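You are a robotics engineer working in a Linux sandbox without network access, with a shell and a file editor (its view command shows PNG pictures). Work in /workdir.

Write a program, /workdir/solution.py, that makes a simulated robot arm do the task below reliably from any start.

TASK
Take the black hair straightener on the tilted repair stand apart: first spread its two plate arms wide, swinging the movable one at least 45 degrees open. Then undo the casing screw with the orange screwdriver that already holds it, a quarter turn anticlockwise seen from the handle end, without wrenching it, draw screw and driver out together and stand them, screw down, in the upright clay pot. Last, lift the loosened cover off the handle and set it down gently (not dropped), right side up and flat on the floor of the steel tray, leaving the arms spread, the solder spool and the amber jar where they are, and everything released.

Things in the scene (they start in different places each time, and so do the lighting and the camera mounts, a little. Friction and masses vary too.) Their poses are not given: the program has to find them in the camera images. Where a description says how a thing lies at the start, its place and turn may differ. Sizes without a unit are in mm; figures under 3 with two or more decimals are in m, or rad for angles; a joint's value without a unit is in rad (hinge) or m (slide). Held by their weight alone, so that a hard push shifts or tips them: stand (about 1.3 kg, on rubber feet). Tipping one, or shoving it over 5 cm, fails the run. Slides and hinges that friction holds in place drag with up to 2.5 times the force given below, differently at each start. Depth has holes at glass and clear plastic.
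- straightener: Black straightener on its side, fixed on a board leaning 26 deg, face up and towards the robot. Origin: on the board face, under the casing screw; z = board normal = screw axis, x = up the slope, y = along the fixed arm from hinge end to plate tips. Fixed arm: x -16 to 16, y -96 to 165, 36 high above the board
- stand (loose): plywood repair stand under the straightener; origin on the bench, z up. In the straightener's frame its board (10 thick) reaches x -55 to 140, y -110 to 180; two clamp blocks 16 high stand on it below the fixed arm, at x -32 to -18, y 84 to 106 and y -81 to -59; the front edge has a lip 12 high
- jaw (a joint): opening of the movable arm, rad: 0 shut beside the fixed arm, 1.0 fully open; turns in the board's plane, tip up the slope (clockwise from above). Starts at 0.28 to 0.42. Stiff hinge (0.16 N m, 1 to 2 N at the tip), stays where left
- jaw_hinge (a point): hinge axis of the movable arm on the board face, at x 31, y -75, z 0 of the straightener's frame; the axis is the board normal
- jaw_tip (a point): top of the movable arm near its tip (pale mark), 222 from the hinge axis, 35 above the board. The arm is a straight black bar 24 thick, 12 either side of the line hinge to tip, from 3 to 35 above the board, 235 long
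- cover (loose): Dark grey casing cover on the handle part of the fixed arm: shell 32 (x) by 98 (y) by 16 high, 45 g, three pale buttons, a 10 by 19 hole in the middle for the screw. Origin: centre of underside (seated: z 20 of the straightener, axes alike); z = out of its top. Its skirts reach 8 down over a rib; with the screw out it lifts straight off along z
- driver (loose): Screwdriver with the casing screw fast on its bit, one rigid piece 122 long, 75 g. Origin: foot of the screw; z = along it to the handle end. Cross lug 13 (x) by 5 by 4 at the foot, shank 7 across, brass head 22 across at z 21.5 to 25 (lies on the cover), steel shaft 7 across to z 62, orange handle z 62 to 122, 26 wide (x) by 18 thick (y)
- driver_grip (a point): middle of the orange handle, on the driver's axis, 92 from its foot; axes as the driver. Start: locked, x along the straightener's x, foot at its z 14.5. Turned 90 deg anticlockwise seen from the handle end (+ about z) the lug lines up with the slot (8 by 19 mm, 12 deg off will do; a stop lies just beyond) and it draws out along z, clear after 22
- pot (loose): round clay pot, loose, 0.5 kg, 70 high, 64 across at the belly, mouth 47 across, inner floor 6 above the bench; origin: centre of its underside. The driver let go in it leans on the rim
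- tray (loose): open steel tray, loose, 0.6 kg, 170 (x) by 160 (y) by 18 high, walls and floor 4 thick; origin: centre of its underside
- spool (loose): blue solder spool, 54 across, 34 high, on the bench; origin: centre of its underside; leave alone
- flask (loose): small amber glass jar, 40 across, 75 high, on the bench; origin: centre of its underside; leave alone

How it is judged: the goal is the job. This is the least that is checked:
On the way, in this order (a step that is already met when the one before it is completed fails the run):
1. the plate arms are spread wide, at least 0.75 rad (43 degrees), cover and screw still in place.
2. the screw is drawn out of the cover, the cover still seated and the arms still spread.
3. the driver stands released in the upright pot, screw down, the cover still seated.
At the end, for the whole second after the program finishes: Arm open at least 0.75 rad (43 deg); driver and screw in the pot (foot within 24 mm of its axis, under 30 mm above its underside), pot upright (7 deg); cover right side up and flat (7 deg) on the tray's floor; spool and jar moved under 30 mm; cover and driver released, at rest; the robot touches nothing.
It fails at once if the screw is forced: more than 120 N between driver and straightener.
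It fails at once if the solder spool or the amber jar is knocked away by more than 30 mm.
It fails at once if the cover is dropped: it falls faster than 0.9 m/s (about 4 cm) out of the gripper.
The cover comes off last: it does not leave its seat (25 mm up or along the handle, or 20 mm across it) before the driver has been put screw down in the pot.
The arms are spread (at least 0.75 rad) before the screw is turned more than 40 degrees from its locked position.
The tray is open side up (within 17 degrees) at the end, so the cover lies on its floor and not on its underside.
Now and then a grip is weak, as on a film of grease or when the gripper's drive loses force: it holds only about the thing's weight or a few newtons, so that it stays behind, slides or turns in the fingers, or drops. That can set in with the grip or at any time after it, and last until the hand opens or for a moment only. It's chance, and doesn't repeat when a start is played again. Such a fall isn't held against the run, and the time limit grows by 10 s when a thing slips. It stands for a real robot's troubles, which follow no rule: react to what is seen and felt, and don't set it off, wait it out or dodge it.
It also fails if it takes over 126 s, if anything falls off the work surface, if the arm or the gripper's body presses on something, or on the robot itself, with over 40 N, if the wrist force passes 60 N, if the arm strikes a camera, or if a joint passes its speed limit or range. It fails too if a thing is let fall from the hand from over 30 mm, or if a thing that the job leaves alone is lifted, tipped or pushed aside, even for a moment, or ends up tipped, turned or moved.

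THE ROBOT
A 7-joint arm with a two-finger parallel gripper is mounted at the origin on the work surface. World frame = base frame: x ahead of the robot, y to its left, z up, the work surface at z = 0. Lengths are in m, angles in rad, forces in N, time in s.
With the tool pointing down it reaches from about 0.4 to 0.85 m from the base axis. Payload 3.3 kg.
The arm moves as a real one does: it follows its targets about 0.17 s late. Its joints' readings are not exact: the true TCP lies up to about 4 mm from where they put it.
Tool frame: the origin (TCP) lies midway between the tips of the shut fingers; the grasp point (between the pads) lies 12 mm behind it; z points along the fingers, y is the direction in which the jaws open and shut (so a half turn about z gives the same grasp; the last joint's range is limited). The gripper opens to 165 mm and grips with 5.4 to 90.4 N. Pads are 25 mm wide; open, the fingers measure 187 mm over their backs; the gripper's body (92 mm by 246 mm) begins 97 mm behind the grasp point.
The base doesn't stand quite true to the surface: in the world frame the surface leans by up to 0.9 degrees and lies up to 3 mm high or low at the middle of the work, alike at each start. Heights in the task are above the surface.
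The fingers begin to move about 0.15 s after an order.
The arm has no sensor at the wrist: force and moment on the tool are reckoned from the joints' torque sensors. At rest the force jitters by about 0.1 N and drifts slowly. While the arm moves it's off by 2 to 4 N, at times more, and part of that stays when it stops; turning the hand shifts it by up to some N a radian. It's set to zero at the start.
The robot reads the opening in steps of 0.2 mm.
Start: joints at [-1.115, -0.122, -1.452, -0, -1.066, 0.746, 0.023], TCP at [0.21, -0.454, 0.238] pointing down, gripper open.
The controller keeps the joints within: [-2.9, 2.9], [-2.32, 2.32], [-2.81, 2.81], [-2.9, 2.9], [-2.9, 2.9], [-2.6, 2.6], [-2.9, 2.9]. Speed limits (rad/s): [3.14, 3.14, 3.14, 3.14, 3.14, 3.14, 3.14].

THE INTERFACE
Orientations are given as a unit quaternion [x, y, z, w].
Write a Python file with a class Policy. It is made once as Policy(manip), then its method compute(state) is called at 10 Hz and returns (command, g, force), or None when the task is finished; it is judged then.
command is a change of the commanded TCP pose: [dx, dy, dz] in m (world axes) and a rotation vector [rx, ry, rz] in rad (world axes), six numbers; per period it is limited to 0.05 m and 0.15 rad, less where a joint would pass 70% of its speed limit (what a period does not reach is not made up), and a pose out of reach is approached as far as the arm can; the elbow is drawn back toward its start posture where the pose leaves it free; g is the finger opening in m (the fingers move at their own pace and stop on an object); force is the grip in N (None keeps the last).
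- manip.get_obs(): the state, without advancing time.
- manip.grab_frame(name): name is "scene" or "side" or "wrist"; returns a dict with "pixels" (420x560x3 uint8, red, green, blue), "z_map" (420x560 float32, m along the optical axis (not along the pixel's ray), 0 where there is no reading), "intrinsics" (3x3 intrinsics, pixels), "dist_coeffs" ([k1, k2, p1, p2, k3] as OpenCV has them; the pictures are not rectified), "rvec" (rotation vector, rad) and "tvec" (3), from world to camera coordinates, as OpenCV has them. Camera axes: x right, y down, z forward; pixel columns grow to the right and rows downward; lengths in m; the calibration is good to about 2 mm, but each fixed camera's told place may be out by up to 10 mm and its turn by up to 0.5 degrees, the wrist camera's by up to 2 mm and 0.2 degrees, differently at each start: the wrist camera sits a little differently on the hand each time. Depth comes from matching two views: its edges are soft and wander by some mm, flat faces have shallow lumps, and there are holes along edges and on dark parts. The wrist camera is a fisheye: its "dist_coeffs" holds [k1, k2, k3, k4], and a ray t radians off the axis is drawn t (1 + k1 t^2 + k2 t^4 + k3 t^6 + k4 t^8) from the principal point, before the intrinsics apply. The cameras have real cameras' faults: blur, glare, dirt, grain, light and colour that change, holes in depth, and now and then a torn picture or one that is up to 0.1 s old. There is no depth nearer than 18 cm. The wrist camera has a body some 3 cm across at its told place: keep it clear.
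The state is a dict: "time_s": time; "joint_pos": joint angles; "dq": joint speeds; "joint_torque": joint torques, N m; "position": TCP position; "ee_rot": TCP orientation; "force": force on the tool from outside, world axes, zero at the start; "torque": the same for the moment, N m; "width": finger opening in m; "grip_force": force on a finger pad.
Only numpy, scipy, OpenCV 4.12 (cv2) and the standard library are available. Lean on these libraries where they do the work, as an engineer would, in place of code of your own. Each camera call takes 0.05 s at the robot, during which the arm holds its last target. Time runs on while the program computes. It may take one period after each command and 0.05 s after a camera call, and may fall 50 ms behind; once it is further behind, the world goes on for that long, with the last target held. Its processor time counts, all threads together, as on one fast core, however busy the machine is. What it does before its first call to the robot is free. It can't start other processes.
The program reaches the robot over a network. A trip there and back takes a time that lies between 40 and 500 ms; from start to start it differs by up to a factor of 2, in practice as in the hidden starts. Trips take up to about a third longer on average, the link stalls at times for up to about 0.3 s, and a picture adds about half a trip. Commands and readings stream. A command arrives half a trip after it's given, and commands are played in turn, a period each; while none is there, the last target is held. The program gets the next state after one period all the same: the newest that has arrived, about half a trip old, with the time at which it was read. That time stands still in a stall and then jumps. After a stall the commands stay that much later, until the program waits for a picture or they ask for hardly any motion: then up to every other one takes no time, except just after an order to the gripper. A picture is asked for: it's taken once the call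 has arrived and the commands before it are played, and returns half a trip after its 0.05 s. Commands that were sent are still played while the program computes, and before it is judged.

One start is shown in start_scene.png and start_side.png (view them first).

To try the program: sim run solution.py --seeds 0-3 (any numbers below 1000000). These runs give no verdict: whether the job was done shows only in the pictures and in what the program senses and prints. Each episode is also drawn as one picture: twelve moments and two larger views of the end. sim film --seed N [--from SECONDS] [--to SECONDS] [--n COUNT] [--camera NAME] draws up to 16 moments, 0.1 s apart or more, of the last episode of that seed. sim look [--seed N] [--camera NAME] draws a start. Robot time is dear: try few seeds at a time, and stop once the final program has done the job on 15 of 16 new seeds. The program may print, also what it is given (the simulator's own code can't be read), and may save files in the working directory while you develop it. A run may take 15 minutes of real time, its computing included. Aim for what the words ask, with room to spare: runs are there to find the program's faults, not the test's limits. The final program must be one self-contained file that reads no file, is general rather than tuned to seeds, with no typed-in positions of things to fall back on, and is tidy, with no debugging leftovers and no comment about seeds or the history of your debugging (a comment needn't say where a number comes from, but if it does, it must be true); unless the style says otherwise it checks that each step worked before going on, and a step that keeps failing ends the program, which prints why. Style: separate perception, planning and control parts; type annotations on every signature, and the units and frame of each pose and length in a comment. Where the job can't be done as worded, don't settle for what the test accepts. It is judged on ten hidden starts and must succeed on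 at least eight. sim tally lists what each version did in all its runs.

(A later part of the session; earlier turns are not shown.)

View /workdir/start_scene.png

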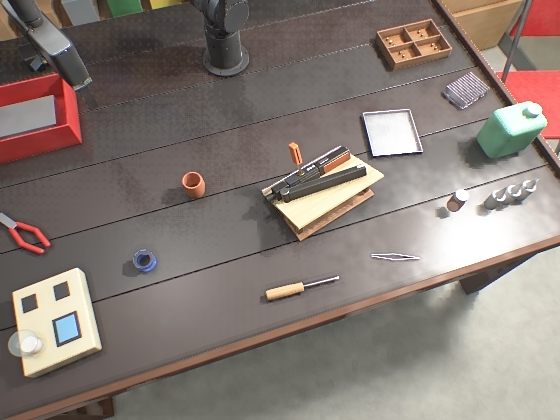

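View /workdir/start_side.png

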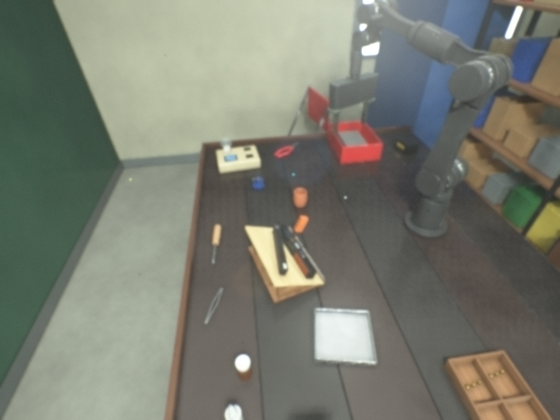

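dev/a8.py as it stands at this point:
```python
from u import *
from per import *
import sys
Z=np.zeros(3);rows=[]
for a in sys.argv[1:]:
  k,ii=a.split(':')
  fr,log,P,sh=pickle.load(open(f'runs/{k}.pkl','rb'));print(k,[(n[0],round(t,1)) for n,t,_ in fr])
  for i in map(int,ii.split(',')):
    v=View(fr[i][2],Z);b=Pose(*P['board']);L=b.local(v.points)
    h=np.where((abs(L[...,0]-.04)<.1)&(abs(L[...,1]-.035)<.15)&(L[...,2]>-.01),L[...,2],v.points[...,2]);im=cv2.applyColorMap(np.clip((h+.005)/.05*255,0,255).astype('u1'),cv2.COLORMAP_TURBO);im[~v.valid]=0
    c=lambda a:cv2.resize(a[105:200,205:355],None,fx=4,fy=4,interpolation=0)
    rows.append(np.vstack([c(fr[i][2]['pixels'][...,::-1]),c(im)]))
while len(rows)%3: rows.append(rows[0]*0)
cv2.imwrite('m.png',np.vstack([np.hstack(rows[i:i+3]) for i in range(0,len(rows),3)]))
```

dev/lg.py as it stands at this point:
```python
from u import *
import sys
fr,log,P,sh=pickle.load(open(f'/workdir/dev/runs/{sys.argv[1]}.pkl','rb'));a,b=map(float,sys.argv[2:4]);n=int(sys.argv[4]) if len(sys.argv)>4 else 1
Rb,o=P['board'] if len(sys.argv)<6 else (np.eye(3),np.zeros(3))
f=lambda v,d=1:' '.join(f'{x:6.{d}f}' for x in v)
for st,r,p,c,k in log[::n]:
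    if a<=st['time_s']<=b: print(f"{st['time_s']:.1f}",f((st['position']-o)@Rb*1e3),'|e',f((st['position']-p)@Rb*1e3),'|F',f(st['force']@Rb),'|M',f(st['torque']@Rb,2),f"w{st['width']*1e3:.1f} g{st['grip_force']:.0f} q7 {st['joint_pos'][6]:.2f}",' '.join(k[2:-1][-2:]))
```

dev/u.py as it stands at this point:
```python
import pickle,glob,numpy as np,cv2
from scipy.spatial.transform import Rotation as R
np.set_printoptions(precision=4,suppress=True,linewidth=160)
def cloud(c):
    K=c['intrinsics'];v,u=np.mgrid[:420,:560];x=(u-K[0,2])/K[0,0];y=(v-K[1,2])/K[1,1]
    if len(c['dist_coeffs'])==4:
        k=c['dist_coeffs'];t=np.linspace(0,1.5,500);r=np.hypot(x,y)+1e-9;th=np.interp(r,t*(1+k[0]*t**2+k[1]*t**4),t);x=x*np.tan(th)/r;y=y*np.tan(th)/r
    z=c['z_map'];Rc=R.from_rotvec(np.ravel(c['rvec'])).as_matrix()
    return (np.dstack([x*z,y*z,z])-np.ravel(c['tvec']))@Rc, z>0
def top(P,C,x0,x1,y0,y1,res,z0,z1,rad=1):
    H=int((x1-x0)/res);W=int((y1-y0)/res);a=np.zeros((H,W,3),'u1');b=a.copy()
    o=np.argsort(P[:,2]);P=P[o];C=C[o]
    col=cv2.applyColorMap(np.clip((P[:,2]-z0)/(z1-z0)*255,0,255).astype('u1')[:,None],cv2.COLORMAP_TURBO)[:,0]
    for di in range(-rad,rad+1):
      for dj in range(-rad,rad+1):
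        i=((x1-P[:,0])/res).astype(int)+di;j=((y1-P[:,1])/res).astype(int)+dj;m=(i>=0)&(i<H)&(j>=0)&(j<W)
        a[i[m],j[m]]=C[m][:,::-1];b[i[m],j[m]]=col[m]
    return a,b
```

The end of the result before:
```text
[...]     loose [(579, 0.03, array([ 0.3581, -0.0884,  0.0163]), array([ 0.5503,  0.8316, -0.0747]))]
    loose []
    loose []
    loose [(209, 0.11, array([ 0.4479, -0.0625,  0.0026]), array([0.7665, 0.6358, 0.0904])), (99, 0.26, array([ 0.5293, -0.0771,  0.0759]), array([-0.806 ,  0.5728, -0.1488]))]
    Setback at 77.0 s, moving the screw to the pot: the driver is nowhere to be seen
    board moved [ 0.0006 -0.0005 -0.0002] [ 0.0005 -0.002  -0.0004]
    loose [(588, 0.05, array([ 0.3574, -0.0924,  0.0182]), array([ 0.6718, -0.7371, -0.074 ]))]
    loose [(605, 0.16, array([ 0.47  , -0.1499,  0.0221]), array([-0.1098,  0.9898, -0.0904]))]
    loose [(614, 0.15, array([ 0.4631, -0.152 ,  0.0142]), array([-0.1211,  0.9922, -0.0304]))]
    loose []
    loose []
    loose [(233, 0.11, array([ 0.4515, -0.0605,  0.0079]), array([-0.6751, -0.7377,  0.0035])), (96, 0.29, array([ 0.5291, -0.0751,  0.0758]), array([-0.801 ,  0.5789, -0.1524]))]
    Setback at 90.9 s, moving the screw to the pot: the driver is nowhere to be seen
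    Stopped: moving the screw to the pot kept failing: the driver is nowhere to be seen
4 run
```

```bash
cd /workdir/dev; python3 a8.py 32917:6,7,8 24651:6,7,9; python3 lg.py 32917 30 36.5 3; python3 lg.py 24651 31 36 2
```

View /workdir/dev/m.png

```text
32917 [('s', 0.7), ('w', 4.7), ('w', 8.1), ('w', 10.6), ('w', 13.9), ('w', 24.6), ('w', 38.3), ('w', 46.1), ('w', 54.4), ('w', 62.9), ('w', 65.2), ('w', 83.7), ('w', 86.2), ('w', 105.5)]
24651 [('s', 0.7), ('w', 3.9), ('w', 6.7), ('w', 9.5), ('w', 12.3), ('w', 22.5), ('w', 37.8), ('w', 39.9), ('w', 41.1), ('w', 42.5), ('w', 44.5), ('w', 47.2), ('w', 49.5), ('w', 51.9), ('w', 53.8), ('w', 55.1), ('w', 56.5), ('w', 58.5), ('w', 61.1), ('w', 63.4), ('w', 65.5), ('w', 67.5), ('w', 68.8), ('w', 70.2), ('w', 72.1), ('w', 74.7), ('w', 77.0), ('w', 79.3), ('w', 81.4), ('w', 82.7), ('w', 84.2), ('w', 86.1), ('w', 88.7), ('w', 90.9)]
30.0   -0.7    0.5  100.3 |e   -0.1   -0.2    0.0 |F   -3.6    2.3    2.9 |M   0.17   1.26  -0.25 w17.8 g40 q7 0.35 feel:1015 move:992
30.4   -0.8    0.5  100.3 |e   -0.1   -0.3    0.0 |F   -3.4    2.2    3.2 |M   0.17   1.22  -0.26 w17.8 g40 q7 0.35 feel:1015 move:992
30.7   -0.8    0.6  100.3 |e   -0.1   -0.2    0.0 |F   -4.0    3.3    3.7 |M   0.36   1.30  -0.33 w17.8 g40 q7 0.32 feel:1015 move:992
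31.0   -0.8    0.6  100.3 |e   -0.1   -0.2    0.0 |F   -3.5    1.3    3.2 |M   0.14   1.20  -0.22 w17.8 g40 q7 0.17 feel:1015 move:992
31.3   -0.8    0.7  100.3 |e   -0.2   -0.1   -0.0 |F   -2.7    1.1    6.0 |M   0.08   1.15  -0.16 w17.8 g40 q7 0.01 feel:1015 move:992
31.6   -0.8    0.7  100.3 |e   -0.2   -0.1   -0.0 |F   -4.1    0.3    7.9 |M   0.02   1.28  -0.24 w17.8 g40 q7 -0.14 feel:1015 move:992
31.9   -0.9    0.7  100.2 |e   -0.2   -0.0   -0.1 |F   -4.4    0.8   10.6 |M   0.01   1.29  -0.29 w17.8 g40 q7 -0.31 feel:1015 move:992
32.2   -1.5    0.2   99.5 |e   -0.9   -0.6   -0.8 |F   -2.0    0.9    3.8 |M  -0.14   0.90  -0.16 w18.0 g10 q7 -0.48 feel:1015 move:992
32.5   -1.8    0.0   99.1 |e   -1.1   -0.7   -1.2 |F   -4.2    1.3    2.6 |M  -0.04   1.09  -0.29 w18.0 g10 q7 -0.63 feel:1015 move:992
32.8   -1.9   -0.4   98.7 |e   -1.3   -1.1   -1.5 |F   -2.7   -0.6    2.0 |M  -0.21   0.85  -0.20 w18.0 g10 q7 -0.81 feel:1015 move:992
33.1   -1.8   -1.3   98.4 |e   -1.1   -2.1   -1.9 |F   -4.2   -0.9    1.0 |M  -0.16   1.02  -0.32 w18.0 g10 q7 -0.96 feel:1016 settle:1003
33.4   -1.2   -1.1   98.4 |e   -0.5   -1.9   -1.9 |F   -0.8   -0.3    1.7 |M  -0.15   0.49  -0.12 w18.0 g10 q7 -1.13 feel:1016 settle:1003
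33.7   -0.6   -0.9   98.8 |e    0.0   -1.6   -1.4 |F   -3.4   -2.1   -0.3 |M  -0.30   0.89  -0.28 w18.0 g10 q7 -1.21 feel:1016 settle:1003
34.0   -0.4    1.5   99.8 |e    0.3    0.7   -0.5 |F   -3.7   -2.8    0.2 |M  -0.39   1.13  -0.29 w18.0 g10 q7 -1.22 unscrew:1338 wait:975
34.3   -0.5    2.6  100.2 |e    0.2    1.8   -0.1 |F   -3.8   -2.7    0.1 |M  -0.40   1.05  -0.30 w18.0 g10 q7 -1.22 release:1069 set_fingers:1042
34.6    0.1    2.6  100.3 |e    0.8    1.9    0.0 |F   -3.9   -2.5   -0.1 |M  -0.36   1.18  -0.30 w18.0 g10 q7 -1.22 release:1069 set_fingers:1042
34.9    0.8    2.8  100.4 |e    1.4    2.1    0.1 |F   -4.5   -3.1    1.1 |M  -0.43   1.19  -0.36 w34.3 g0 q7 -1.22 release:1069 set_fingers:1042
35.2    1.0    2.8  100.6 |e    1.6    2.1  -12.3 |F   -4.6   -3.7    0.9 |M  -0.48   1.19  -0.38 w50.0 g0 q7 -1.22 back_off:1116 move:992
35.5    1.3    2.6  100.9 |e   -0.2    1.8  -53.8 |F   -4.4   -3.6    1.1 |M  -0.49   1.16  -0.38 w50.0 g0 q7 -1.22 back_off:1116 move:992
35.8   -1.7    1.0  112.3 |e   -7.7    0.1  -54.4 |F   -4.8   -2.4   -0.8 |M  -0.31   1.22  -0.32 w50.0 g0 q7 -1.21 feel:1015 move:992
36.1    3.3    3.0  150.3 |e    8.3    2.2  -21.9 |F   -4.2   -2.1    0.1 |M  -0.24   1.22  -0.30 w50.0 g0 q7 -1.21 feel:1015 move:992
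36.4    6.7    2.4  165.9 |e   26.3    1.6  -13.6 |F   -4.9   -1.1    0.4 |M  -0.20   1.23  -0.29 w50.0 g0 q7 -1.18 feel:1015 move:992
31.0   -1.4    0.4   99.8 |e    0.7   -0.1   -0.1 |F    3.8   -0.8    5.0 |M   0.31   0.62  -0.13 w17.8 g40 q7 -1.72 unscrew:1338 wait:975
31.2   -1.5    0.5   99.8 |e    0.6   -0.1   -0.0 |F    5.4   -0.9    2.2 |M   0.20   0.03  -0.15 w17.8 g40 q7 -1.72 unscrew:1338 wait:975
31.4   -1.7    0.5   99.8 |e    0.4   -0.0   -0.0 |F    5.8   -1.0    1.3 |M   0.12  -0.20  -0.12 w17.8 g40 q7 -1.72 unscrew:1338 wait:975
31.6   -1.7    0.5   99.8 |e    0.4   -0.0   -2.1 |F    5.4   -1.0    1.4 |M   0.10  -0.23  -0.08 w17.8 g40 q7 -1.72 ease_out:1364 move:992
31.8   -1.8    0.5   99.9 |e    0.3   -0.0   -4.9 |F    6.8   -1.2    0.1 |M   0.03  -0.61  -0.12 w17.8 g40 q7 -1.72 ease_out:1364 move:992
32.0   -2.0    0.6  100.4 |e    0.1    0.1   -6.4 |F    8.5   -0.9   -1.8 |M   0.04  -1.07  -0.18 w17.8 g40 q7 -1.72 ease_out:1364 move:992
32.2   -2.3    0.9  102.0 |e   -0.1    0.3   -4.9 |F    9.4   -1.2   -3.1 |M  -0.02  -1.58  -0.11 w17.8 g40 q7 -1.72 ease_out:1365 wait:975
32.4   -2.4    1.1  104.1 |e   -0.3    0.6   -2.7 |F    8.7   -1.5   -2.7 |M   0.06  -1.59   0.05 w17.8 g40 q7 -1.72 ease_out:1365 wait:975
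32.6   -2.4    1.2  105.0 |e   -0.3    0.6   -1.9 |F    8.2   -1.7   -2.6 |M   0.10  -1.60   0.09 w17.8 g40 q7 -1.72 ease_out:1366 settle:1003
32.8   -2.5    1.2  105.1 |e   -0.4    0.7   -2.7 |F    8.4   -1.8   -2.4 |M   0.11  -1.59   0.09 w17.8 g40 q7 -1.72 ease_out:1369 move:992
33.0   -2.5    1.2  105.2 |e   -0.4    0.6   -6.5 |F    8.2   -1.4   -1.9 |M   0.24  -1.55   0.10 w17.8 g40 q7 -1.72 ease_out:1369 move:992
33.2   -2.5    1.1  105.7 |e   -0.4    0.5   -9.8 |F    7.8   -1.6   -2.2 |M   0.28  -1.59   0.19 w17.8 g40 q7 -1.72 ease_out:1369 move:992
33.4   -2.9    1.0  108.2 |e   -0.7    0.4  -11.3 |F    6.8   -1.6   -0.8 |M   0.36  -1.43   0.27 w17.8 g40 q7 -1.72 ease_out:1369 move:992
33.6   -3.2    0.9  112.0 |e   -1.0    0.3  -11.4 |F    7.7   -2.0   -2.6 |M   0.14  -1.39   0.14 w17.8 g40 q7 -1.72 ease_out:1369 move:992
33.8   -5.5    0.9  116.0 |e   -3.3    0.4  -11.2 |F    6.3   -2.2   -1.3 |M   0.09  -0.60   0.07 w17.8 g40 q7 -1.72 ease_out:1369 move:992
34.0  -11.2    1.2  118.9 |e   -9.1    0.7  -12.1 |F    3.0   -2.2   -1.1 |M   0.18   1.26  -0.15 w17.8 g40 q7 -1.72 ease_out:1369 move:992
34.2   -5.8    0.4  124.5 |e   -3.6   -0.2  -10.4 |F    2.6   -1.6    0.1 |M   0.23   1.35  -0.18 w17.8 g40 q7 -1.72 ease_out:1369 move:992
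34.4   -2.8   -0.1  129.7 |e   -0.7   -0.6   -9.1 |F    3.2   -2.9   -0.9 |M   0.27   1.10   0.01 w17.8 g40 q7 -1.72 unscrew:1343 move:992
34.6   -2.5   -0.1  133.3 |e   -0.3   -0.7  -20.1 |F    2.9   -4.0   -1.5 |M   0.28   0.99   0.16 w17.8 g40 q7 -1.73 unscrew:1343 move:992
34.8   -2.5   -0.0  137.2 |e   -0.3   -0.6  -30.8 |F    3.4   -2.6   -1.7 |M   0.19   1.08  -0.07 w17.8 g40 q7 -1.73 unscrew:1343 move:992
35.0   -2.0   -0.1  148.4 |e   -3.0   -0.7  -28.9 |F    3.6   -2.2   -0.1 |M   0.22   1.07  -0.11 w20.7 g0 q7 -1.73 feel:1015 move:992
35.2   -1.6   -0.1  162.9 |e  -18.6    9.1  -33.4 |F    2.6   -2.7    0.5 |M   0.24   0.98   0.03 w20.7 g0 q7 -1.73 feel:1015 move:992
35.4   -0.2    0.1  174.2 |e  -28.3   33.5  -16.2 |F    0.8   -2.5   -0.4 |M   0.30   0.92   0.22 w1.7 g0 q7 -1.73 feel:1015 move:992
35.6   10.0   -4.0  190.5 |e   -9.8   26.4   -0.9 |F    2.4    0.3    0.1 |M   0.16   0.95  -0.21 w0.4 g0 q7 -1.74 feel:1015 move:992
35.8   25.5  -31.6  192.4 |e   18.8   -6.2   -0.7 |F    3.9   -3.4    0.6 |M  -0.22   0.89  -0.28 w0.4 g0 q7 -1.78 feel:1015 move:992
36.0   24.9  -32.1  192.1 |e   31.4  -11.7   -2.9 |F    4.0   -2.0    0.3 |M   0.19   0.83  -0.16 w0.4 g0 q7 -1.71 feel:1015 move:992
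```

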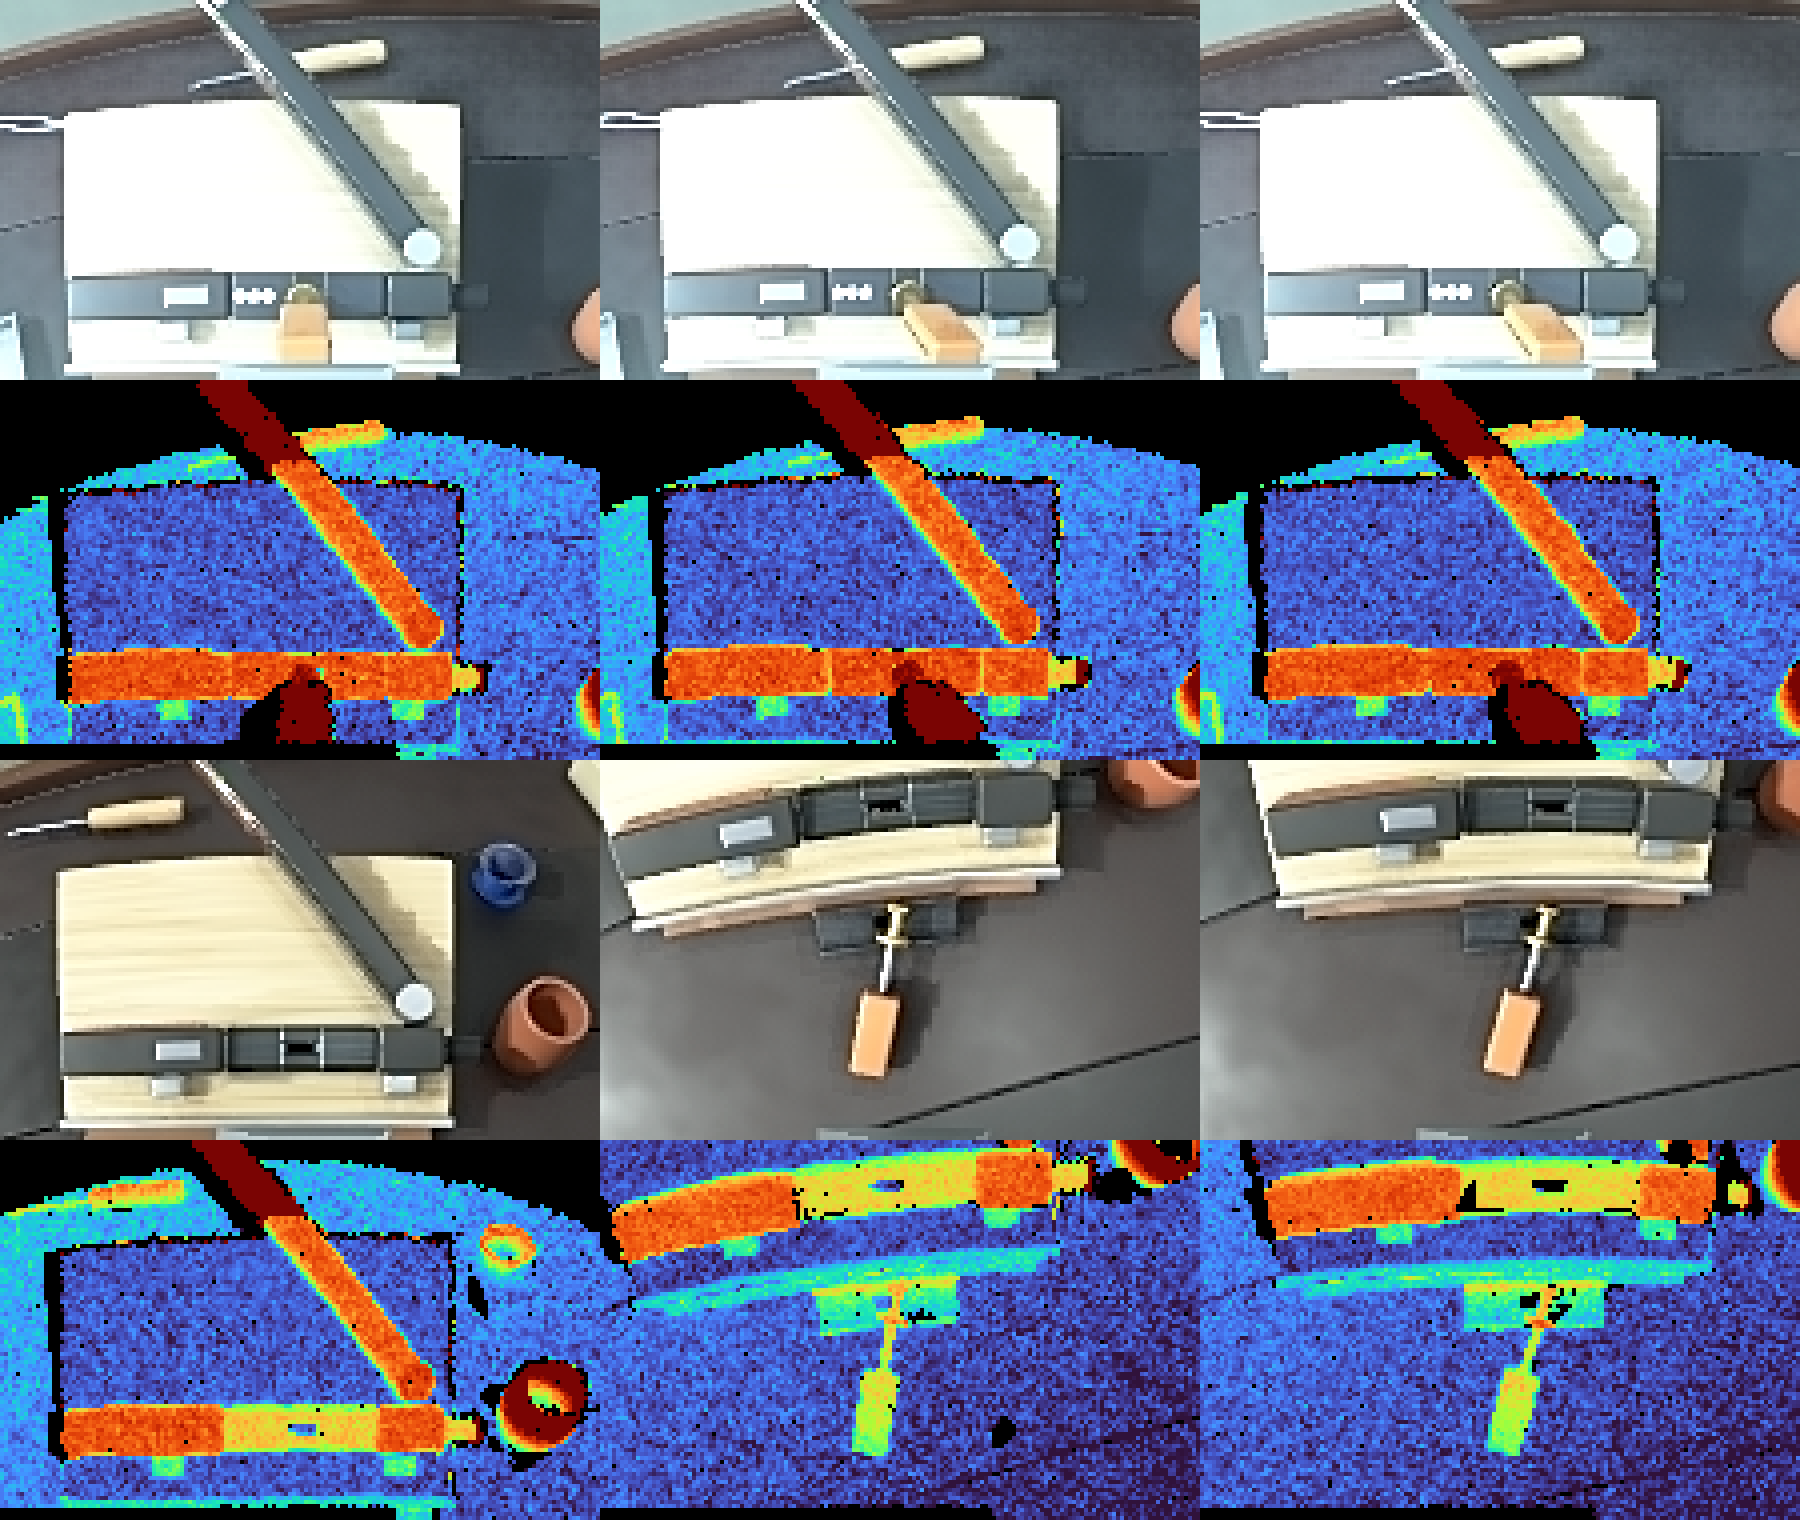

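```bash
cd /workdir/dev; cat > b2.py <<'E'
from u import *
for f in sorted(glob.glob('runs/*')):
    fr,log,P,sh=pickle.load(open(f,'rb'));Rb,o=P['board']
    T=np.array([l[0]['time_s'] for l in log]);W=np.array([np.r_[l[0]['force']@Rb,l[0]['torque']@Rb] for l in log]);L=np.array([(l[0]['position']-o)@Rb for l in log]);w=np.array([l[0]['width'] for l in log]);g=np.array([l[0]['grip_force'] for l in log])
    a,b=[np.searchsorted(T,fr[i][1])+1 for i in (3,4)]
    i=np.flatnonzero((abs(w-.018)<.001)&(g>5))[0];j=i+np.flatnonzero(L[i:,2]>.132)[0];k=i+np.flatnonzero(L[i:,2]>.108)[0]
    c=lambda v:v[[0,4,3,2]].round(2)
    print(f,'cal d',c(W[b]-W[a]),'true d',c(W[j:j+5].mean(0)-W[i-3]),'vs90',c(W[j:j+5].mean(0)-W[b]),'load',c(W[k]-W[j:j+5].mean(0)),'jerk',(np.ptp(L[k:j,:2],axis=0)*1e3).round(1),sh[:2]*1e3)
E
python3 b2.py; python3 lg.py 24651 26 31 3; cd ..; sim film --seed 10 --from 33.6 --to 35.4 --n 12 --camera side
```

```text
runs/10761.pkl cal d [-5.27 -0.14  0.05 -0.34] true d [-3.6   0.2   0.05 -4.48] vs90 [-0.42  0.13 -0.15 -1.87] load [ 0.21  0.11 -0.02 -0.87] jerk [0.6 0.8] [1.0177 0.4499]
runs/11105.pkl cal d [-2.8   0.97 -0.25  3.44] true d [ 1.11  0.13 -0.12 -2.11] vs90 [ 1.95  0.17 -0.12 -2.42] load [-1.41  0.45 -0.01  0.43] jerk [1.8 0.4] [-1.015  -0.0604]
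runs/21935.pkl cal d [-1.81  0.53 -0.37  1.45] true d [-2.35  0.7  -0.87 -3.41] vs90 [-0.39 -0.07  0.18 -2.23] load [ 2.9  -0.16  0.06  2.07] jerk [1.2 0.4] [-0.5626 -0.0497]
runs/24651.pkl cal d [4.6  0.1  0.21 1.76] true d [ 2.67  0.19  0.16 -0.39] vs90 [-0.31  0.06  0.13 -0.45] load [ 3.73 -2.46  0.14  0.3 ] jerk [9.9 1.7] [ 0.2963 -3.1239]
runs/29570.pkl cal d [0.24 0.79 0.28 1.82] true d [-5.27  0.24  0.01  0.37] vs90 [-5.1   0.11 -0.06 -1.3 ] load [ 4.17 -1.42  0.17 -1.54] jerk [2.8 2.2] [ 0.1214 -1.5918]
runs/32917.pkl cal d [-2.18  0.14 -0.47 -0.28] true d [-1.62  0.09 -0.42 -0.37] vs90 [ 0.17 -0.    0.11 -0.42] load [-0.41  0.04 -0.1  -1.46] jerk [0.9 0.3] [-0.3437 -1.122 ]
runs/56056.pkl cal d [ 1.6  -0.55 -1.08  0.42] true d [ 2.42 -0.36 -0.33 -3.66] vs90 [ 0.77  0.1  -0.26 -2.71] load [ 5.23 -1.82  0.16 -0.23] jerk [1.4 1.6] [1.6146 1.184 ]
runs/76241.pkl cal d [ 2.99 -0.52  0.36 -0.51] true d [ 3.43 -0.61  0.36 -2.72] vs90 [-0.27  0.04 -0.15 -1.86] load [ 3.47 -1.21 -0.11 -1.22] jerk [2.1 1.4] [ 1.4447 -0.4879]
runs/94996.pkl cal d [-0.79  0.11  0.01 -0.69] true d [-0.49  0.05 -0.09 -3.3 ] vs90 [ 0.48  0.04 -0.   -0.75] load [-0.47  0.03  0.03  0.95] jerk [1.3 2.9] [ 0.8032 -0.5122]
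26.0   -2.7    0.6  102.7 |e   -0.6    0.1    2.8 |F    0.4   -1.3   -0.1 |M   0.17   0.72  -0.21 w50.0 g0 q7 -0.15 feel:1016 settle:1003
26.3   -2.4    0.6  100.0 |e   -0.3    0.1    0.1 |F    0.2   -1.5   -0.6 |M   0.07   0.82  -0.22 w50.0 g0 q7 -0.15 grasp:1053 set_fingers:1042
26.6   -2.3    0.6   99.9 |e   -0.2    0.1   -0.0 |F    0.4   -1.3   -0.7 |M   0.04   0.85  -0.23 w27.6 g0 q7 -0.15 grasp:1053 set_fingers:1042
26.9   -2.3    0.6   99.8 |e   -0.2    0.1   -0.0 |F    0.2   -1.4   -0.5 |M   0.02   0.86  -0.23 w18.0 g10 q7 -0.15 grasp:1055 wait:975
27.2   -2.3    0.6   99.8 |e   -0.2    0.0   -0.0 |F    0.1   -1.4    0.5 |M   0.06   0.89  -0.22 w17.8 g40 q7 -0.15 grasp:1055 wait:975
27.5   -2.3    0.6   99.8 |e   -0.2    0.0   -0.0 |F    0.1   -1.4    1.1 |M   0.05   0.92  -0.21 w17.8 g40 q7 -0.15 feel:1015 move:992
27.8   -2.2    0.6   99.8 |e   -0.1    0.1   -0.0 |F    0.7   -1.4    3.1 |M   0.31   1.07  -0.44 w17.8 g40 q7 -0.20 feel:1015 move:992
27.9   -2.1    0.6   99.8 |e    0.0    0.1   -0.1 |F    0.4   -0.8    2.8 |M   0.16   1.12  -0.30 w17.8 g40 q7 -0.26 feel:1015 move:992
28.4   -1.8    0.6   99.8 |e    0.3    0.0   -0.1 |F    1.2    0.0    5.1 |M   0.16   1.09  -0.35 w17.8 g40 q7 -0.45 feel:1015 move:992
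28.7   -1.8    0.5   99.7 |e    0.3    0.0   -0.1 |F   -0.6    0.0    5.6 |M   0.07   0.93  -0.02 w17.8 g40 q7 -0.60 feel:1015 move:992
29.0   -1.7    0.5   99.7 |e    0.4   -0.0   -0.1 |F   -0.2   -1.8    6.3 |M   0.19   0.96  -0.13 w17.8 g40 q7 -0.77 feel:1015 move:992
29.3   -1.7    0.5   99.7 |e    0.4   -0.1   -0.1 |F    0.7   -2.0    6.9 |M   0.33   1.00  -0.19 w17.8 g40 q7 -0.92 feel:1015 move:992
29.6   -1.7    0.4   99.8 |e    0.4   -0.1   -0.1 |F    0.7   -2.2    7.0 |M   0.37   0.97  -0.10 w17.8 g40 q7 -1.09 feel:1015 move:992
29.9   -1.6    0.4   99.8 |e    0.6   -0.1   -0.1 |F    0.7   -2.6    6.4 |M   0.39   0.89   0.02 w17.8 g40 q7 -1.26 feel:1015 move:992
30.2   -1.4    0.4   99.7 |e    0.7   -0.2   -0.1 |F    2.6   -2.3    4.7 |M   0.16   0.83  -0.12 w17.8 g40 q7 -1.42 feel:1015 move:992
30.5   -1.3    0.4   99.7 |e    0.8   -0.2   -0.1 |F    3.5   -0.2    5.7 |M   0.16   0.97  -0.38 w17.8 g40 q7 -1.59 feel:1016 settle:1003
30.8   -1.3    0.4   99.7 |e    0.8   -0.1   -0.1 |F    2.5   -1.0    5.5 |M   0.27   0.69  -0.00 w17.8 g40 q7 -1.70 feel:1016 settle:1003
picture: /workdir/pics/part_1_10.png
```

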